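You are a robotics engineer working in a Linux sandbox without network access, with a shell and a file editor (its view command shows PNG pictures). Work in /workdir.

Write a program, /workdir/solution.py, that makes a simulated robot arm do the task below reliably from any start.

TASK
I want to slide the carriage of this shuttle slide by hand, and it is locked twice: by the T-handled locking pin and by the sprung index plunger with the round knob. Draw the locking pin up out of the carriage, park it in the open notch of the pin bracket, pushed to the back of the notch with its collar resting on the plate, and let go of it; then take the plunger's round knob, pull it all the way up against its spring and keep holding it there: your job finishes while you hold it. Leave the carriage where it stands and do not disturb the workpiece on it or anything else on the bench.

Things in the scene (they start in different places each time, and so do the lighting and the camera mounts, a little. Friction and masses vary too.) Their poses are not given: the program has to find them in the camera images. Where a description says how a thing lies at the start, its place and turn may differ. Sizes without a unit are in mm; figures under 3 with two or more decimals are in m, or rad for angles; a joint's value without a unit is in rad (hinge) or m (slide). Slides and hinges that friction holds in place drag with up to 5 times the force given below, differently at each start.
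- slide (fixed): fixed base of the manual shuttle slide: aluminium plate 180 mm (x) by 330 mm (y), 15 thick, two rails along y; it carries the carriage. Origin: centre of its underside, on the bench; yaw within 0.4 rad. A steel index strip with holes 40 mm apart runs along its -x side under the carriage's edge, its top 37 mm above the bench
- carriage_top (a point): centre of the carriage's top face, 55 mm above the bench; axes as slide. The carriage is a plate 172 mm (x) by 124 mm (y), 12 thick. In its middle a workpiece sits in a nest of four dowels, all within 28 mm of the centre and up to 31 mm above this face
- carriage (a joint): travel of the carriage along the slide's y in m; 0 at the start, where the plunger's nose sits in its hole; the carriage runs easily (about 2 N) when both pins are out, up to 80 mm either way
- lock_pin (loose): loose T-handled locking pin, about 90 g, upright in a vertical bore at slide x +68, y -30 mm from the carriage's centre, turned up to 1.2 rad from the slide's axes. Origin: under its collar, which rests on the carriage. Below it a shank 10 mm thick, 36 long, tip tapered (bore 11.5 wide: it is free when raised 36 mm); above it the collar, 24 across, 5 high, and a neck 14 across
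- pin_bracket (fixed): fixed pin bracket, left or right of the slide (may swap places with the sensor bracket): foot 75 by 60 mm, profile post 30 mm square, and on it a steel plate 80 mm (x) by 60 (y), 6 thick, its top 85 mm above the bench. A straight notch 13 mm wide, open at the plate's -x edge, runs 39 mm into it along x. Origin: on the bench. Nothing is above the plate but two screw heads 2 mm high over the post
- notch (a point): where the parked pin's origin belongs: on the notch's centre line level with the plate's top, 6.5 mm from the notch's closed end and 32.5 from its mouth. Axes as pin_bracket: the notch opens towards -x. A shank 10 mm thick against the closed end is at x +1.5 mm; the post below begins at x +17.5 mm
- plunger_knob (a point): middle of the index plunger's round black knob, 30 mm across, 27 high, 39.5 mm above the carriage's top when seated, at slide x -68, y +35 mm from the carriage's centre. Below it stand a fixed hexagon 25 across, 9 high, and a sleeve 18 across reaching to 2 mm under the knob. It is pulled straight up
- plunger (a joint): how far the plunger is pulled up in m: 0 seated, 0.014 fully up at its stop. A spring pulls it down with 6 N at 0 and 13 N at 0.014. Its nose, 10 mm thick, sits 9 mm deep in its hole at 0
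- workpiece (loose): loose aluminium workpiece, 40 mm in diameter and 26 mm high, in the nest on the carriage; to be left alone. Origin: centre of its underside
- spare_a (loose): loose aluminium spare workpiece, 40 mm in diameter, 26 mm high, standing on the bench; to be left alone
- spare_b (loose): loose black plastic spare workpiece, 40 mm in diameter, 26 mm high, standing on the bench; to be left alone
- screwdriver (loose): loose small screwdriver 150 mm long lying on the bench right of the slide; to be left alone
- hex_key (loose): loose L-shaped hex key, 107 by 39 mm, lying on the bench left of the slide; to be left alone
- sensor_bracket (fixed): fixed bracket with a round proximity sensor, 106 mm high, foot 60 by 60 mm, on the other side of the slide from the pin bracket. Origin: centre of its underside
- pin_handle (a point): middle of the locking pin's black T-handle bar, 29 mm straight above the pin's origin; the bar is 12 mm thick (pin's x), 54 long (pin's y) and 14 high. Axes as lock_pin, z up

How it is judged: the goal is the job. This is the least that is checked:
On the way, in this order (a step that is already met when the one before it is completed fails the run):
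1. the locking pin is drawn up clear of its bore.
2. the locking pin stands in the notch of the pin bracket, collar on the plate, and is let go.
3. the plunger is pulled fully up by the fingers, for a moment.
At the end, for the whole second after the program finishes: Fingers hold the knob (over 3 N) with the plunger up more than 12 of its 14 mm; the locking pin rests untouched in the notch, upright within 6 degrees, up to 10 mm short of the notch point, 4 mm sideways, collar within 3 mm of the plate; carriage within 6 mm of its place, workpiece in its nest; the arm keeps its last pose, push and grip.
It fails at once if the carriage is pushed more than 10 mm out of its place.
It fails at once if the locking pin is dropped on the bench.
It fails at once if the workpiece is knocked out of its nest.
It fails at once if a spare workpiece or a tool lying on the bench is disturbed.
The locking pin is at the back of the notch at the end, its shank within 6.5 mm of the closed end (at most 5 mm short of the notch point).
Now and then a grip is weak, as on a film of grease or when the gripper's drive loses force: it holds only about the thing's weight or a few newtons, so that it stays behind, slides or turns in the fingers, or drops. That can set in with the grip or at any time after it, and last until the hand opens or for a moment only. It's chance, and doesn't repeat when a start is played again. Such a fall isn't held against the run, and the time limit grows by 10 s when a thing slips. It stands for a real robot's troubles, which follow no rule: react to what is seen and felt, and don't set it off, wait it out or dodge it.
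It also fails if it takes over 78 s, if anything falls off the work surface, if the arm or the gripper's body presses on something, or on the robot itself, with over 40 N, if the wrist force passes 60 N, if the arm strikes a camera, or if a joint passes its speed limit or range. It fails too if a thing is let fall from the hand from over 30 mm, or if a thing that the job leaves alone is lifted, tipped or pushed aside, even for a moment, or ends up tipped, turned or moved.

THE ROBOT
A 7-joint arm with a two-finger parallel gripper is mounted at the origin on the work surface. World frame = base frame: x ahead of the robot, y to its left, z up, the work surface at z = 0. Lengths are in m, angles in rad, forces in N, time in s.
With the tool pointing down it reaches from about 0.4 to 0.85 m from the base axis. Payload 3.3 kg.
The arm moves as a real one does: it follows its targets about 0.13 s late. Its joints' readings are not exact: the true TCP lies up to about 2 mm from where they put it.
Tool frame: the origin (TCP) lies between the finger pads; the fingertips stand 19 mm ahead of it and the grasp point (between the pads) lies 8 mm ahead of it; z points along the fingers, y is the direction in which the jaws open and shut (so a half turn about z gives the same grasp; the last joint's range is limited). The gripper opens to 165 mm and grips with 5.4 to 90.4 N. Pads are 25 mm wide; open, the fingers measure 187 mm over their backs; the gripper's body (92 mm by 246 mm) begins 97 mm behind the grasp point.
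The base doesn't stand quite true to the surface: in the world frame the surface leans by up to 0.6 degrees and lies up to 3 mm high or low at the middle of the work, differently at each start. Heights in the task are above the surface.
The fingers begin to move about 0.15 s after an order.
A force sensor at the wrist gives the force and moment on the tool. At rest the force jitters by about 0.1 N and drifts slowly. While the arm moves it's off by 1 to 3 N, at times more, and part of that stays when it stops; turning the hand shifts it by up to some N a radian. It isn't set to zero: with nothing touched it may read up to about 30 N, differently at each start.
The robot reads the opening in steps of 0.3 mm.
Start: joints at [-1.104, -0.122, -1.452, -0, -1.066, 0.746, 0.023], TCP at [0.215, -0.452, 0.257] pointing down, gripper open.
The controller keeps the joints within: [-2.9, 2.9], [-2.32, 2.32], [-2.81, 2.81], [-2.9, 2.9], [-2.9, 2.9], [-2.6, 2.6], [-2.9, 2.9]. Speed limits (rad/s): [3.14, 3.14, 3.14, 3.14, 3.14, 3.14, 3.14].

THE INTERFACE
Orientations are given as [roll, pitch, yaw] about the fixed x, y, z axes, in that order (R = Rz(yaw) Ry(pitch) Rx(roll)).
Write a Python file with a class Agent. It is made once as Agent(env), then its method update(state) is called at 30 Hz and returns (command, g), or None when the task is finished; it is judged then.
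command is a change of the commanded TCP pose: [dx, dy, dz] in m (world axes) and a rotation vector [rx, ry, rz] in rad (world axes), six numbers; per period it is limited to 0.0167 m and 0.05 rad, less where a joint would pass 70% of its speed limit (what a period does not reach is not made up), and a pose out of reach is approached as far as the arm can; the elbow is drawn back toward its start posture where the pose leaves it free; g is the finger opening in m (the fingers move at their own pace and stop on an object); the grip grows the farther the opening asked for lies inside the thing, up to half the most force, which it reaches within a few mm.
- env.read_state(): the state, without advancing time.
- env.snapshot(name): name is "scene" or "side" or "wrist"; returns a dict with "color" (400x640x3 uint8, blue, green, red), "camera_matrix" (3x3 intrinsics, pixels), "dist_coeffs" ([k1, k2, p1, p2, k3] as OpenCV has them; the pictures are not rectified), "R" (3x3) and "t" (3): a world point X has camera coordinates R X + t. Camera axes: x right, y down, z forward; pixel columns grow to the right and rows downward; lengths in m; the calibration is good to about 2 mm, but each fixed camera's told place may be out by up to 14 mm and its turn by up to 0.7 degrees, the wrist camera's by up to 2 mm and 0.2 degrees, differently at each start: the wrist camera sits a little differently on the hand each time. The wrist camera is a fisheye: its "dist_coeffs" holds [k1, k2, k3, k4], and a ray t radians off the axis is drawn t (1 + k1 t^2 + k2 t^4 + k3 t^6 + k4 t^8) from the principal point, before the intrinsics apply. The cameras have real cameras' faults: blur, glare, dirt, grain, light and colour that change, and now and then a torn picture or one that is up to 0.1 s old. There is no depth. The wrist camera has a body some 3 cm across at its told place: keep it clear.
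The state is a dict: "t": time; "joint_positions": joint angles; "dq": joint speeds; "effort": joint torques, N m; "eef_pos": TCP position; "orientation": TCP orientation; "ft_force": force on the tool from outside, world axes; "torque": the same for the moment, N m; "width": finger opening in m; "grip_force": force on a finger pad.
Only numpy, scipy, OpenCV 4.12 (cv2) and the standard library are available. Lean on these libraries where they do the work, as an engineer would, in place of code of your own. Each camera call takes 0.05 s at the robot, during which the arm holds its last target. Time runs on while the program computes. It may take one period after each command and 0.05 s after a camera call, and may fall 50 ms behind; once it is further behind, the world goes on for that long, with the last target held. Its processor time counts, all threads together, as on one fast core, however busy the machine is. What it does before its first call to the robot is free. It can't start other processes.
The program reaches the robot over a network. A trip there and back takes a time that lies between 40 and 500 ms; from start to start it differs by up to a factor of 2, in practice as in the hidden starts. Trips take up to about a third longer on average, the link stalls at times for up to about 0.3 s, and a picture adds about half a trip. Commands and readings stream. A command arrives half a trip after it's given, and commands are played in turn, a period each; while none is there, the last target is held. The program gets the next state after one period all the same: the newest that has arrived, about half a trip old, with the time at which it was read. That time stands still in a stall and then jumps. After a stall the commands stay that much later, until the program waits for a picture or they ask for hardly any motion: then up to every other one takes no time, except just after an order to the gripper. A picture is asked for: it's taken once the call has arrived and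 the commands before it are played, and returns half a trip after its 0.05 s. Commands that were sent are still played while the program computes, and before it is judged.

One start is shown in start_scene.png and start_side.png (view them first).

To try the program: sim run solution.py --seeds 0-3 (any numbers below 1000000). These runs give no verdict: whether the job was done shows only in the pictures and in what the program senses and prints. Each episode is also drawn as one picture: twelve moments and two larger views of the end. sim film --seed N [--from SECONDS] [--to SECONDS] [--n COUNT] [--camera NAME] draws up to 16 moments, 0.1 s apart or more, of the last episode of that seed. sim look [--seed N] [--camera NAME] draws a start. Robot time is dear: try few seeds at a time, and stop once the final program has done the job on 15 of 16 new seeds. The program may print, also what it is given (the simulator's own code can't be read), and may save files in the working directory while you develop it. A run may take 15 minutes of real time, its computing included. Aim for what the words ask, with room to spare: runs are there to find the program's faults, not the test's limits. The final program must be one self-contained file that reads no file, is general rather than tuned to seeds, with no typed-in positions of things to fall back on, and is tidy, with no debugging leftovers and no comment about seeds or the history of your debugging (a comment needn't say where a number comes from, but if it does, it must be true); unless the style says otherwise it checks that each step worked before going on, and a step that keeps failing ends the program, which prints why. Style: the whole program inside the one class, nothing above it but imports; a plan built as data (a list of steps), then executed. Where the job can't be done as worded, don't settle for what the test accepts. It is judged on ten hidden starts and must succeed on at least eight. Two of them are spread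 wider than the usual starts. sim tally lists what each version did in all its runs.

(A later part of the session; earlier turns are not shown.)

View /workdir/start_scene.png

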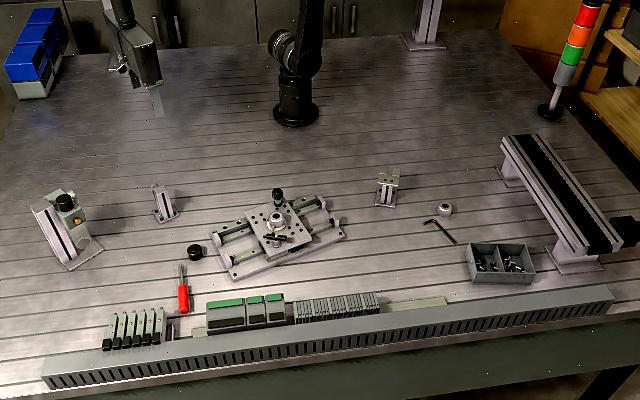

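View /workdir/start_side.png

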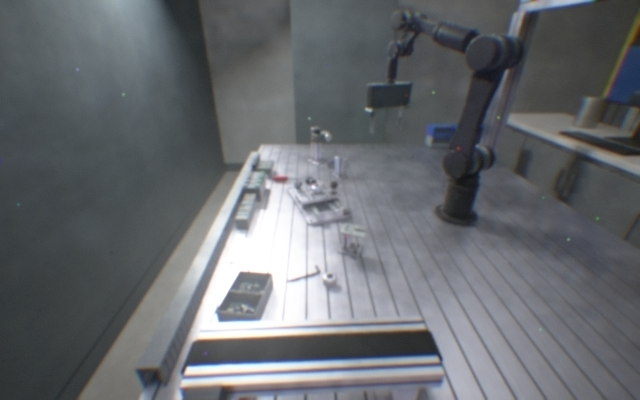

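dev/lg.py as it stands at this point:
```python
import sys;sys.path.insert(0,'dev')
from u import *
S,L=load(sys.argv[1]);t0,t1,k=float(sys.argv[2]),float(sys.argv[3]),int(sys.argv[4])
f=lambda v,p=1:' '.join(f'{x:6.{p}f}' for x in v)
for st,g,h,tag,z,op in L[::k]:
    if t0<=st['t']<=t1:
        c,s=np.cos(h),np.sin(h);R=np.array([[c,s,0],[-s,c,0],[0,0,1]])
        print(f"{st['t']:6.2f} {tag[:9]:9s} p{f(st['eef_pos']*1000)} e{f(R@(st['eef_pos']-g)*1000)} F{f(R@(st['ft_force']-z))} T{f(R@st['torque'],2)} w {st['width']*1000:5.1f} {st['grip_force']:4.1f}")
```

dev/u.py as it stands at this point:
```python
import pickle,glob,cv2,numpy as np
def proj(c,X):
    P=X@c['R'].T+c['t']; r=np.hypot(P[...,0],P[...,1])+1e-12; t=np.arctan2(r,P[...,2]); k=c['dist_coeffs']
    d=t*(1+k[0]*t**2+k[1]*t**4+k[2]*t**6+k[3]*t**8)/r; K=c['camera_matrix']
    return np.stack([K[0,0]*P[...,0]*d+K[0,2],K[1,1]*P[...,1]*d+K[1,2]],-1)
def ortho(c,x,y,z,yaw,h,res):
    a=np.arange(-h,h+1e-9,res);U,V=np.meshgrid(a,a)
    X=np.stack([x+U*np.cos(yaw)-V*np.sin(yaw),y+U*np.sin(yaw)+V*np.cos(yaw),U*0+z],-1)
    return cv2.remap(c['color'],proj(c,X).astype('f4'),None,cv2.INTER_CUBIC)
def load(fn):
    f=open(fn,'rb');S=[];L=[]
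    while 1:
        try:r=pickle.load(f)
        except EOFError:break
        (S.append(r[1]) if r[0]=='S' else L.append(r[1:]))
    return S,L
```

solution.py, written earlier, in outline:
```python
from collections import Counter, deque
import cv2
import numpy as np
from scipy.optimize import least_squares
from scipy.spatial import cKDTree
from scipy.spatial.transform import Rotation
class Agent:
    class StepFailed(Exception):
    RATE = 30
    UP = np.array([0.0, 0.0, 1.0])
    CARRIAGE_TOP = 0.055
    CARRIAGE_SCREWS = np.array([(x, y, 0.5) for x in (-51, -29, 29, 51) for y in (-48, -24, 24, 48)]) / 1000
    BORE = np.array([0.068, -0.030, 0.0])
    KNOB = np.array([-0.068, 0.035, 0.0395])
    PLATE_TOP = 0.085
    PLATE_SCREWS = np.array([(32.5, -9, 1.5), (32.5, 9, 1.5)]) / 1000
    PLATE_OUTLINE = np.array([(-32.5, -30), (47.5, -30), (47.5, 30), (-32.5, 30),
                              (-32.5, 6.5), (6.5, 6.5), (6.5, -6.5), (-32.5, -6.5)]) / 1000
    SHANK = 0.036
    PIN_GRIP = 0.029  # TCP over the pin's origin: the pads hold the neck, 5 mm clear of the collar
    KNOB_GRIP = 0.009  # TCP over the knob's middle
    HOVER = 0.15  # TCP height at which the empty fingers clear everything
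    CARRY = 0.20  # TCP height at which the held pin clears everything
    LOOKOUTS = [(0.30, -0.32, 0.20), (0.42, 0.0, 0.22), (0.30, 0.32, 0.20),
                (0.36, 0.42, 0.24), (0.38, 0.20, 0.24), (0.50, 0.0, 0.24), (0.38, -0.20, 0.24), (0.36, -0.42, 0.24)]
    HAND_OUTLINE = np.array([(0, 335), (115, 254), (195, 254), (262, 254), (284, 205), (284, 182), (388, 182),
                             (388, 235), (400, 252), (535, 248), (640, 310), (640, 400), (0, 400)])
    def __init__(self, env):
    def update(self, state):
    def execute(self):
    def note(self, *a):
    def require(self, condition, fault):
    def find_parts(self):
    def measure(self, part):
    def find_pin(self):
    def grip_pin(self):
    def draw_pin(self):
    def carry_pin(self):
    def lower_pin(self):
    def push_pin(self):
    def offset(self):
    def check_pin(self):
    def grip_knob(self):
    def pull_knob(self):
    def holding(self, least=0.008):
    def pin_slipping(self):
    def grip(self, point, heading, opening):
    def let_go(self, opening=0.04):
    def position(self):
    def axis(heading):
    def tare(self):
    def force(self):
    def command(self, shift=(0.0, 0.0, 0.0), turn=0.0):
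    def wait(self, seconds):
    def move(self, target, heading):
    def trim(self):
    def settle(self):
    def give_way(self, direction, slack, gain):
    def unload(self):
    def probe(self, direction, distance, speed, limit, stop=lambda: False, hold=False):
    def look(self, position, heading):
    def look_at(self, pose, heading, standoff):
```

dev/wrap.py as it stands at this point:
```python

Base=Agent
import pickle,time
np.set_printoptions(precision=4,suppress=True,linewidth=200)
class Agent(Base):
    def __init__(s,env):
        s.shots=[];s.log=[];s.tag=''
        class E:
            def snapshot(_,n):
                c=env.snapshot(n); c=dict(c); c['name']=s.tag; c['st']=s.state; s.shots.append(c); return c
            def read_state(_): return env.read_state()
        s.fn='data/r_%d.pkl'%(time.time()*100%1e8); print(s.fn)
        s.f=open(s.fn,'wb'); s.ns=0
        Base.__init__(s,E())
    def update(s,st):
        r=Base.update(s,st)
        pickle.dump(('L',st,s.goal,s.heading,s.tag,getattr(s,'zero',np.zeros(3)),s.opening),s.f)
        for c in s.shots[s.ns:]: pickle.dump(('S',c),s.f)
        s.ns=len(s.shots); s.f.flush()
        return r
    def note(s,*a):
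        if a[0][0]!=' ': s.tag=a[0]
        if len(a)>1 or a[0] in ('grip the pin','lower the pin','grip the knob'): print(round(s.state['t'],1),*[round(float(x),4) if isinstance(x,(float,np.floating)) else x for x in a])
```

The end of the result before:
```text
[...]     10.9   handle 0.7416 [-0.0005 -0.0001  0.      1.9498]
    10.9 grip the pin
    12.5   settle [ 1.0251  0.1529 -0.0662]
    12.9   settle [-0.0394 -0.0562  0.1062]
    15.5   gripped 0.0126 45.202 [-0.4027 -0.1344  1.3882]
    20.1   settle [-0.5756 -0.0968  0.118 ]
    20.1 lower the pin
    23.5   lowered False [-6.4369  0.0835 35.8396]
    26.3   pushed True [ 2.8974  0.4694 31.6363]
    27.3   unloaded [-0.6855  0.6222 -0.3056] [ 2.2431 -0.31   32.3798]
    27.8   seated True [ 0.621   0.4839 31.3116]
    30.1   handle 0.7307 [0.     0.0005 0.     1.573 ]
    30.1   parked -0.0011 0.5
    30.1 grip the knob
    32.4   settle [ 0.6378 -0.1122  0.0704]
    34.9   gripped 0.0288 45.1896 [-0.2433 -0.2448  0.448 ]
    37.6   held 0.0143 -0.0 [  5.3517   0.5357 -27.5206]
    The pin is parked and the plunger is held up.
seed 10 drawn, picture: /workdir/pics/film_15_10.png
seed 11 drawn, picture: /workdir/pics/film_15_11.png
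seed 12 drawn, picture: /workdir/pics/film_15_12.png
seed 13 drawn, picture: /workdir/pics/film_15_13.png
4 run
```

```bash
cd /workdir; sed -i "s/(time.time()\*100%1e8)/(int(time.time()%1e6)*1000+int(np.random.default_rng(time.perf_counter_ns()).integers(1000)))/" dev/wrap.py
python3 dev/lg.py data/r_22275703.pkl 40.8 44 2;  python3 dev/lg.py data/r_22275703.pkl 28.5 34.3 3
cat > dev/t4.py <<'E'
import sys,time;sys.path[:0]=['dev','.']
from u import *
from solution import *
np.set_printoptions(precision=4,suppress=True)
a=Agent(None); a.note=lambda *x:print(x[1:],end=' ')
for f in sorted(glob.glob('data/p2_*')):
    S,L=pickle.load(open(f,'rb'));V=[a.make_view(c) for c in S]
    c=a.find_carriage(V[7])[1]; n=a.find_notch(V[4],c)[0][1]
    for v in V[3:6]:a.find_handle(v,n,.03)
    print()
    for v in V[6:9]:a.find_handle(v,np.append(a.place(c,a.BORE),0),.006)
    print()
    for v in V[6:9]:a.find_handle(v,np.append(a.place(c,a.BORE*[1,-1,1]),0),.006)
    print('\n')
E
python3 dev/t4.py
```

View /workdir/pics/film_15_11.png

```text
 40.82 pull the  p 549.8   40.7  104.9 e   1.0   -0.7   -0.4 F  -0.3   -0.4    0.9 T -0.12  -0.25   0.56 w  28.8 45.2
 40.88 pull the  p 549.8   40.7  104.9 e   1.0   -0.7   -1.2 F  -0.1   -0.3    0.6 T -0.11  -0.25   0.56 w  28.8 45.2
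 40.96 pull the  p 549.8   40.7  104.9 e   1.0   -0.7   -1.9 F   0.1   -0.3    0.7 T -0.12  -0.25   0.57 w  28.8 45.2
 41.00 pull the  p 549.8   40.7  104.9 e   1.0   -0.7   -2.7 F  -0.0   -0.3    0.6 T -0.09  -0.25   0.57 w  28.8 45.2
 41.07 pull the  p 549.8   40.7  104.9 e   1.0   -0.7   -3.5 F  -0.1   -0.3    0.8 T -0.12  -0.26   0.57 w  28.8 45.2
 41.15 pull the  p 549.9   40.7  104.9 e   1.0   -0.7   -4.3 F  -0.2   -0.4    0.9 T -0.11  -0.24   0.55 w  28.8 45.2
 41.22 pull the  p 549.8   40.7  105.0 e   1.0   -0.7   -5.1 F   0.5   -0.2    0.4 T -0.07  -0.36   0.56 w  28.8 45.2
 41.28 pull the  p 549.8   40.7  104.9 e   1.0   -0.7   -5.9 F   0.4   -0.2    0.6 T -0.07  -0.36   0.57 w  28.8 45.2
 41.35 pull the  p 549.8   40.7  105.0 e   1.0   -0.7   -6.6 F   0.4   -0.3   -3.0 T -0.06  -0.37   0.55 w  28.8 45.2
 41.42 pull the  p 549.8   40.7  105.1 e   1.0   -0.7   -7.3 F   1.4    0.1   -6.9 T  0.03  -0.63   0.55 w  28.8 45.2
 41.48 pull the  p 549.8   40.7  105.8 e   1.0   -0.7   -7.4 F   1.9    0.1   -7.3 T  0.09  -0.69   0.54 w  28.8 45.2
 41.55 pull the  p 549.8   40.7  106.8 e   1.0   -0.7   -7.2 F   1.9    0.2   -8.0 T  0.09  -0.76   0.58 w  28.8 45.2
 41.62 pull the  p 549.8   40.7  108.0 e   1.0   -0.7   -6.8 F   2.1   -0.0   -8.5 T  0.12  -0.80   0.57 w  28.8 45.2
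 41.68 pull the  p 549.8   40.7  109.2 e   1.0   -0.7   -6.3 F   2.4   -0.2   -9.2 T  0.11  -0.82   0.56 w  28.8 45.2
 41.75 pull the  p 549.8   40.7  110.5 e   0.9   -0.7   -5.9 F   2.4    0.2   -9.7 T  0.13  -0.84   0.58 w  28.8 45.2
 41.82 pull the  p 549.8   40.7  111.6 e   0.9   -0.7   -5.5 F   2.5    0.3  -10.3 T  0.13  -0.86   0.55 w  28.8 45.2
 41.88 pull the  p 549.8   40.7  112.7 e   0.9   -0.7   -5.2 F   2.5    0.2  -10.9 T  0.14  -0.89   0.55 w  28.8 45.2
 41.95 pull the  p 549.8   40.7  113.7 e   0.9   -0.7   -4.4 F   3.0    0.4  -11.2 T  0.14  -0.92   0.56 w  28.8 45.2
 42.02 pull the  p 549.8   40.7  114.7 e   0.9   -0.7   -3.8 F   2.9    0.5  -11.4 T  0.16  -0.95   0.57 w  28.8 45.2
 42.07 pull the  p 549.8   40.7  115.4 e   0.8   -0.8   -3.4 F   3.1    0.7  -11.6 T  0.16  -0.95   0.55 w  28.8 45.2
 42.15 pull the  p 549.8   40.7  116.5 e   0.8   -0.8   -2.5 F   3.0    0.7  -12.4 T  0.14  -0.97   0.56 w  28.8 45.2
 42.22 pull the  p 549.8   40.7  117.2 e   0.8   -0.8   -2.1 F   3.0    0.7  -12.4 T  0.17  -0.97   0.55 w  28.8 45.2
 42.28 pull the  p 549.8   40.7  117.6 e   0.8   -0.8   -1.9 F   3.1    0.7  -13.1 T  0.14  -0.97   0.57 w  28.8 45.2
 42.33 pull the  p 549.9   40.7  117.9 e   0.7   -0.8   -1.9 F   2.9    0.9  -13.4 T  0.15  -0.98   0.58 w  28.8 45.2
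 42.42 pull the  p 549.9   40.7  118.3 e   0.7   -0.8   -1.7 F   3.0    0.6  -13.3 T  0.15  -0.98   0.56 w  28.8 45.2
 42.48 pull the  p 549.9   40.7  118.6 e   0.7   -0.8   -1.7 F   2.9    0.4  -13.8 T  0.14  -0.98   0.56 w  28.8 45.2
 42.55 pull the  p 549.9   40.7  118.9 e   0.7   -0.8   -1.7 F   3.0    0.3  -13.6 T  0.14  -0.96   0.57 w  28.8 45.2
 42.62 pull the  p 549.9   40.7  119.1 e   0.6   -0.8   -1.7 F   3.1    0.6  -15.0 T  0.14  -1.02   0.56 w  28.8 45.2
 42.68 pull the  p 549.9   40.7  119.1 e   0.6   -0.8   -2.0 F   3.4    0.6  -17.0 T  0.21  -1.11   0.57 w  28.8 45.2
 42.75 pull the  p 549.8   40.7  119.2 e   0.5   -0.8   -2.1 F   3.6    0.9  -19.1 T  0.22  -1.20   0.58 w  28.8 45.2
 42.82 pull the  p 549.8   40.7  119.2 e   0.5   -0.8   -2.1 F   4.3    1.0  -21.2 T  0.30  -1.28   0.57 w  28.8 45.2
 42.88 pull the  p 549.8   40.7  119.2 e   0.5   -0.8   -2.0 F   4.5    1.1  -23.9 T  0.33  -1.42   0.57 w  28.8 45.2
 42.95 pull the  p 549.8   40.7  119.3 e   0.5   -0.8   -2.0 F   4.9    1.4  -26.4 T  0.37  -1.54   0.59 w  28.8 45.2
 43.02 pull the  p 549.8   40.7  119.3 e   0.5   -0.9   -2.0 F   5.5    1.4  -28.1 T  0.41  -1.60   0.59 w  28.8 45.2
 43.09 pull the  p 549.8   40.7  119.3 e   0.5   -0.9   -2.0 F   5.8    1.4  -28.3 T  0.42  -1.63   0.60 w  28.8 45.2
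 43.15 pull the  p 549.8   40.7  119.3 e   0.5   -0.9   -2.0 F   5.6    1.5  -28.3 T  0.38  -1.64   0.60 w  28.8 45.2
 43.22 pull the  p 549.8   40.7  119.3 e   0.5   -0.9   -2.0 F   5.6    1.7  -28.6 T  0.42  -1.65   0.60 w  28.8 45.2
 43.28 pull the  p 549.8   40.7  119.3 e   0.5   -0.9   -2.0 F   5.4    1.4  -28.2 T  0.41  -1.65   0.60 w  28.8 45.2
 43.34 pull the  p 549.8   40.7  119.3 e   0.5   -0.8   -2.0 F   5.5    1.2  -28.2 T  0.41  -1.64   0.59 w  28.8 45.2
 43.42 pull the  p 549.8   40.7  119.3 e   0.5   -0.9   -2.0 F   5.6    1.3  -28.4 T  0.41  -1.67   0.59 w  28.8 45.2
 43.48 pull the  p 549.8   40.7  119.3 e   0.5   -0.9   -2.0 F   5.7    1.4  -28.2 T  0.42  -1.66   0.57 w  28.8 45.2
 43.55 pull the  p 549.8   40.7  119.3 e   0.5   -0.8   -2.0 F   5.6    1.6  -28.3 T  0.40  -1.64   0.61 w  28.8 45.2
 28.54 push the  p 443.7  338.6  124.2 e   0.1   -0.3    5.1 F   0.3    0.3    0.0 T -0.01  -0.03   0.07 w  12.9 45.2
 28.64 push the  p 443.7  338.6  122.7 e   0.1   -0.3    3.6 F  -0.1    0.3   -0.2 T  0.00  -0.03   0.08 w  12.9 45.2
 28.75 push the  p 443.7  338.6  121.1 e   0.1   -0.3    2.0 F  -0.6   -0.2   -0.2 T  0.01  -0.02   0.06 w  12.9 45.2
 28.83 push the  p 443.7  338.5  120.0 e   0.0   -0.3    0.8 F  -0.0   -0.0   -0.1 T  0.01  -0.03   0.06 w  12.9 45.2
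 28.93 push the  p 443.6  338.5  119.5 e  -0.0   -0.3    0.3 F  -0.1   -0.1   -0.3 T  0.02  -0.05   0.07 w  12.9 45.2
 29.05 push the  p 443.7  338.6  119.4 e  -0.2   -0.3    0.3 F  -0.1    0.1   -0.1 T  0.00  -0.03   0.07 w  12.9 45.2
 29.14 push the  p 443.7  338.6  119.4 e  -0.7   -0.3    0.3 F   0.2   -0.1    0.3 T  0.01  -0.02   0.09 w  12.9 45.2
 29.23 push the  p 443.7  338.6  119.4 e  -1.2   -0.3    0.3 F  -0.1    0.1    0.3 T -0.01  -0.03   0.07 w  12.9 45.2
 29.34 push the  p 443.8  338.6  119.2 e  -1.6   -0.3    0.1 F   0.0    0.1    0.2 T  0.01  -0.03   0.06 w  12.9 45.2
 29.44 push the  p 443.8  338.7  118.7 e  -2.1   -0.3   -0.5 F   0.1    0.1   -0.1 T  0.01  -0.04   0.08 w  12.9 45.2
 29.54 push the  p 443.9  338.7  118.2 e  -2.5   -0.3   -0.9 F  -1.0   -0.1    2.8 T -0.03   0.10   0.08 w  12.9 45.2
 29.62 push the  p 444.2  339.0  118.2 e  -2.6   -0.1   -0.9 F  -0.3   -0.3    1.2 T  0.00   0.03   0.06 w  12.9 45.2
 29.74 push the  p 444.8  339.4  118.3 e  -2.4    0.0   -0.9 F  -0.1   -0.1   -0.1 T  0.02  -0.03   0.06 w  12.9 45.2
 29.83 push the  p 445.3  339.7  118.5 e  -2.3    0.1   -0.6 F  -0.4   -0.1    0.1 T  0.01  -0.03   0.07 w  12.9 45.2
 29.93 push the  p 446.0  339.9  118.8 e  -2.1    0.0   -0.3 F  -0.3   -0.1    0.0 T -0.00  -0.03   0.06 w  12.9 45.2
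 30.04 push the  p 446.7  340.1  119.1 e  -1.8   -0.1   -0.0 F  -0.6   -0.1    0.5 T  0.00  -0.03   0.06 w  12.9 45.2
 30.12 push the  p 447.2  340.2  119.2 e  -1.8   -0.2    0.1 F  -0.3   -0.0    0.1 T  0.01  -0.03   0.06 w  12.9 45.2
 30.24 push the  p 447.9  340.4  119.3 e  -1.6   -0.3    0.2 F   0.0   -0.3   -0.1 T -0.00  -0.04   0.06 w  12.9 45.2
 30.34 push the  p 448.3  340.6  119.4 e  -1.6   -0.3    0.2 F   0.1   -0.4   -0.3 T  0.00  -0.03   0.07 w  12.9 45.2
 30.44 push the  p 448.8  340.8  119.4 e  -1.6   -0.3    0.2 F  -0.5    0.0   -0.1 T  0.01  -0.03   0.07 w  12.9 45.2
 30.52 push the  p 449.2  341.0  119.4 e  -1.7   -0.3    0.2 F  -0.2    0.1   -0.1 T  0.01  -0.03   0.06 w  12.9 45.2
 30.65 push the  p 449.8  341.2  119.4 e  -1.6   -0.3    0.2 F  -0.0   -0.1   -0.1 T  0.00  -0.03   0.06 w  12.9 45.2
 30.74 push the  p 450.2  341.4  119.4 e  -1.6   -0.3    0.2 F  -0.4    0.1    0.3 T  0.01  -0.02   0.07 w  12.9 45.2
 30.85 push the  p 450.7  341.6  119.4 e  -1.6   -0.3    0.3 F  -0.5   -0.1    0.5 T -0.01  -0.04   0.06 w  12.9 45.2
 30.94 push the  p 451.1  341.8  119.4 e  -1.6   -0.3    0.3 F  -0.1    0.0    0.0 T  0.01  -0.06   0.07 w  12.9 45.2
 31.04 push the  p 451.5  342.0  119.4 e  -1.6   -0.3    0.3 F   0.1   -0.1    0.2 T  0.00  -0.05   0.06 w  12.9 45.2
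 31.13 push the  p 451.9  342.2  119.4 e  -1.6   -0.3    0.3 F  -0.1    0.5    0.2 T  0.00  -0.04   0.07 w  12.9 45.2
 31.24 push the  p 452.4  342.4  119.4 e  -1.6   -0.3    0.2 F  -0.2   -0.1    0.2 T  0.01   0.00   0.06 w  12.9 45.2
 31.34 push the  p 452.5  342.4  119.3 e  -2.0   -0.4    0.2 F  -0.8    0.0    0.4 T  0.01   0.12   0.07 w  12.9 45.2
 31.44 push the  p 452.7  342.4  119.2 e  -2.3   -0.5    0.1 F  -1.5    0.0    0.4 T  0.04   0.30   0.07 w  12.9 45.2
 31.54 push the  p 452.9  342.4  119.1 e  -2.7   -0.5   -0.0 F  -2.4   -0.1    0.6 T  0.03   0.49   0.07 w  12.9 45.2
 31.64 push the  p 453.0  342.5  119.1 e   0.3   -0.6   -0.1 F  -3.1    0.2    0.8 T  0.05   0.72   0.06 w  12.9 45.2
 31.74 push the  p 453.2  342.5  119.0 e   0.9   -0.6   -0.2 F  -4.1    0.4    1.1 T  0.06   0.99   0.07 w  12.9 45.2
 31.84 push the  p 453.3  342.5  118.9 e   1.4   -0.7   -0.2 F  -4.2    0.1    0.2 T  0.02   1.08   0.06 w  12.9 45.2
 31.89 push the  p 453.3  342.5  119.1 e   1.9   -0.7   -0.1 F  -4.0    0.2   -0.6 T  0.02   1.01   0.07 w  12.9 45.2
 32.04 push the  p 453.2  342.4  119.3 e   2.2   -0.7    0.2 F  -3.7    0.3   -1.0 T  0.01   0.96   0.05 w  12.9 45.2
 32.14 push the  p 453.1  342.4  119.4 e   2.4   -0.8    0.2 F  -3.5    0.3   -0.4 T  0.04   0.86   0.07 w  12.9 45.2
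 32.24 push the  p 453.0  342.3  119.5 e   2.6   -0.8    0.4 F  -2.7   -0.3   -0.7 T -0.06   0.71   0.06 w  12.9 45.2
 32.34 push the  p 452.8  342.4  119.7 e   2.8   -0.6    0.6 F  -2.7   -0.3   -0.2 T -0.08   0.56   0.06 w  12.9 45.2
 32.44 push the  p 452.6  342.6  119.9 e   2.8   -0.3    0.7 F  -2.0   -0.4    0.0 T -0.09   0.40   0.07 w  12.9 45.2
 32.54 push the  p 452.3  342.7  120.0 e   2.8   -0.1    0.8 F  -1.3   -0.2    0.1 T -0.04   0.21   0.06 w  12.9 45.2
 32.63 push the  p 452.1  342.7  120.0 e   2.6    0.1    1.2 F  -0.3    0.4    0.0 T -0.02   0.00   0.07 w  12.9 45.2
 32.68 push the  p 451.9  342.7  120.0 e   2.4    0.1    1.6 F   0.1    0.0   -0.0 T  0.03  -0.03   0.08 w  12.9 45.2
 32.84 push the  p 451.0  342.1  119.8 e   1.3   -0.0    1.6 F  -0.1    0.2   -0.3 T  0.00  -0.02   0.04 w  12.9 45.2
 32.94 push the  p 450.7  341.9  119.6 e   1.0   -0.1    1.9 F  -0.2   -0.2    0.3 T  0.01  -0.02   0.06 w  12.9 45.2
 33.04 push the  p 450.5  341.8  119.4 e   0.8   -0.1    2.2 F  -0.2    0.2    0.1 T  0.01  -0.03   0.06 w  12.9 45.2
 33.14 push the  p 450.3  341.6  119.1 e   0.5   -0.2    2.4 F  -0.3    0.2    0.3 T  0.02  -0.02   0.08 w  12.9 45.2
 33.23 push the  p 450.1  341.5  118.8 e   0.2   -0.3    2.6 F  -0.4    0.2    0.2 T -0.00  -0.03   0.07 w  12.9 45.2
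 33.34 push the  p 449.8  341.2  118.4 e  -0.1   -0.4    2.7 F  -0.2    0.4    0.1 T -0.00  -0.03   0.06 w  12.9 45.2
 33.44 push the  p 449.7  341.1  118.2 e  -0.3   -0.4    3.0 F  -0.1    0.2    2.4 T  0.02  -0.05   0.06 w  12.9 45.2
 33.52 push the  p 449.7  341.1  118.1 e  -0.3   -0.4   -0.0 F  -0.9   -0.5    5.0 T -0.06   0.09   0.07 w  12.9 45.2
 33.64 push the  p 449.7  341.2  118.1 e  -0.2   -0.4   -0.1 F  -1.4   -0.7    8.7 T -0.14   0.25   0.06 w  12.9 45.2
 33.74 push the  p 449.8  341.2  118.1 e  -0.1   -0.4   -0.1 F  -2.0   -0.6   11.0 T -0.12   0.33   0.07 w  12.9 45.2
 33.83 push the  p 449.9  341.3  118.1 e  -0.0   -0.4   -0.1 F  -1.4   -0.7   10.1 T -0.10   0.28   0.07 w  12.9 45.2
 33.94 push the  p 449.9  341.3  117.9 e   0.0   -0.4   -0.3 F   0.1   -0.1    1.8 T  0.02  -0.04   0.05 w  14.8  0.0
 34.04 push the  p 449.9  341.3  117.7 e  -0.0   -0.3   -0.4 F  -0.1   -0.0   -0.3 T  0.03  -0.05   0.07 w  33.7  0.0
 34.12 push the  p 449.7  341.2  117.8 e  -0.2   -0.4   -2.9 F  -0.3    0.0    0.2 T  0.03  -0.04   0.07 w  38.9  0.0
 34.24 push the  p 449.6  341.1  117.9 e  -0.3   -0.4  -13.9 F  -0.2   -0.0    2.0 T -0.01  -0.05   0.07 w  40.0  0.0
(0.6568546295166016, array([-0.0215,  0.0004,  0.    ,  1.5506])) (0.6833541393280029, array([-0.023 , -0.0002,  0.    ,  1.5506])) (0.6502858996391296, array([-0.0239, -0.0022,  0.    ,  1.5506])) 
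(0.6958969235420227, array([ 0.001 , -0.0017, -0.    ,  0.52  ])) (0.6985993981361389, array([ 0.0005, -0.0008,  0.    ,  0.56  ])) (0.7086789011955261, array([-0.0002, -0.0007,  0.    ,  0.56  ])) 
(0.1828438639640808, array([-0.0029,  0.0063,  0.    ,  0.96  ])) (0.17752540111541748, array([-0.0032,  0.0062, -0.    ,  1.    ])) (0.18639948964118958, array([-0.0051,  0.0032, -0.    ,  0.92  ])) 

(0.3866746723651886, array([0.0183, 0.0186, 0.    , 1.6068])) (0.38448619842529297, array([-0.021 ,  0.0258,  0.    ,  3.2868])) (0.3740552067756653, array([ 0.0221, -0.0224,  0.    ,  3.1668])) 
(0.7736037373542786, array([-0.0005, -0.0015, -0.    ,  1.6   ])) (0.812221109867096, array([ 0.0015, -0.0015, -0.    ,  1.6   ])) (0.8258007764816284, array([ 0.002 , -0.0009, -0.    ,  1.6   ])) 
(0.21252977848052979, array([-0.0003,  0.0078, -0.    ,  0.92  ])) (0.2916695475578308, array([ 0.0061,  0.0059, -0.    ,  3.12  ])) (0.2831977307796478, array([-0.0034,  0.0037,  0.    ,  0.84  ])) 

(0.4245944023132324, array([-0.0145, -0.028 ,  0.    , -0.4308])) (0.4204462170600891, array([-0.016 , -0.03  ,  0.    , -0.4308])) (0.41306355595588684, array([ 0.0217, -0.0356,  0.    ,  2.4892])) 
(0.7439006567001343, array([-0.0015, -0.0005, -0.    ,  2.2   ])) (0.6746155023574829, array([-0.0006,  0.0008, -0.    ,  2.2   ])) (0.6670585870742798, array([-0.0001,  0.0018, -0.    ,  2.2   ])) 
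(0.27211007475852966, array([-0.004 , -0.0035, -0.    ,  1.44  ])) (0.2711162865161896, array([-0.0054, -0.0048, -0.    ,  1.32  ])) (0.24948124587535858, array([-0.0025,  0.0081, -0.    ,  1.08  ])) 

(0.3560214936733246, array([0.0019, 0.0224, 0.    , 3.1521])) (0.4306235611438751, array([-0.0095,  0.001 ,  0.    ,  1.5921])) (0.48760467767715454, array([-0.0059, -0.0013,  0.    ,  2.7121])) 
(0.7688952088356018, array([-0.0001, -0.0005, -0.    ,  3.04  ])) (0.7644986510276794, array([-0.0005,  0.0001, -0.    ,  3.04  ])) (0.7902677059173584, array([-0.0005, -0.0004, -0.    ,  3.04  ])) 
(0.1794068068265915, array([-0.0034,  0.0063, -0.    ,  1.48  ])) (0.23918922245502472, array([-0.0057,  0.0058, -0.    ,  1.52  ])) (0.24559473991394043, array([-0.0047,  0.0054, -0.    ,  1.6   ]))
```

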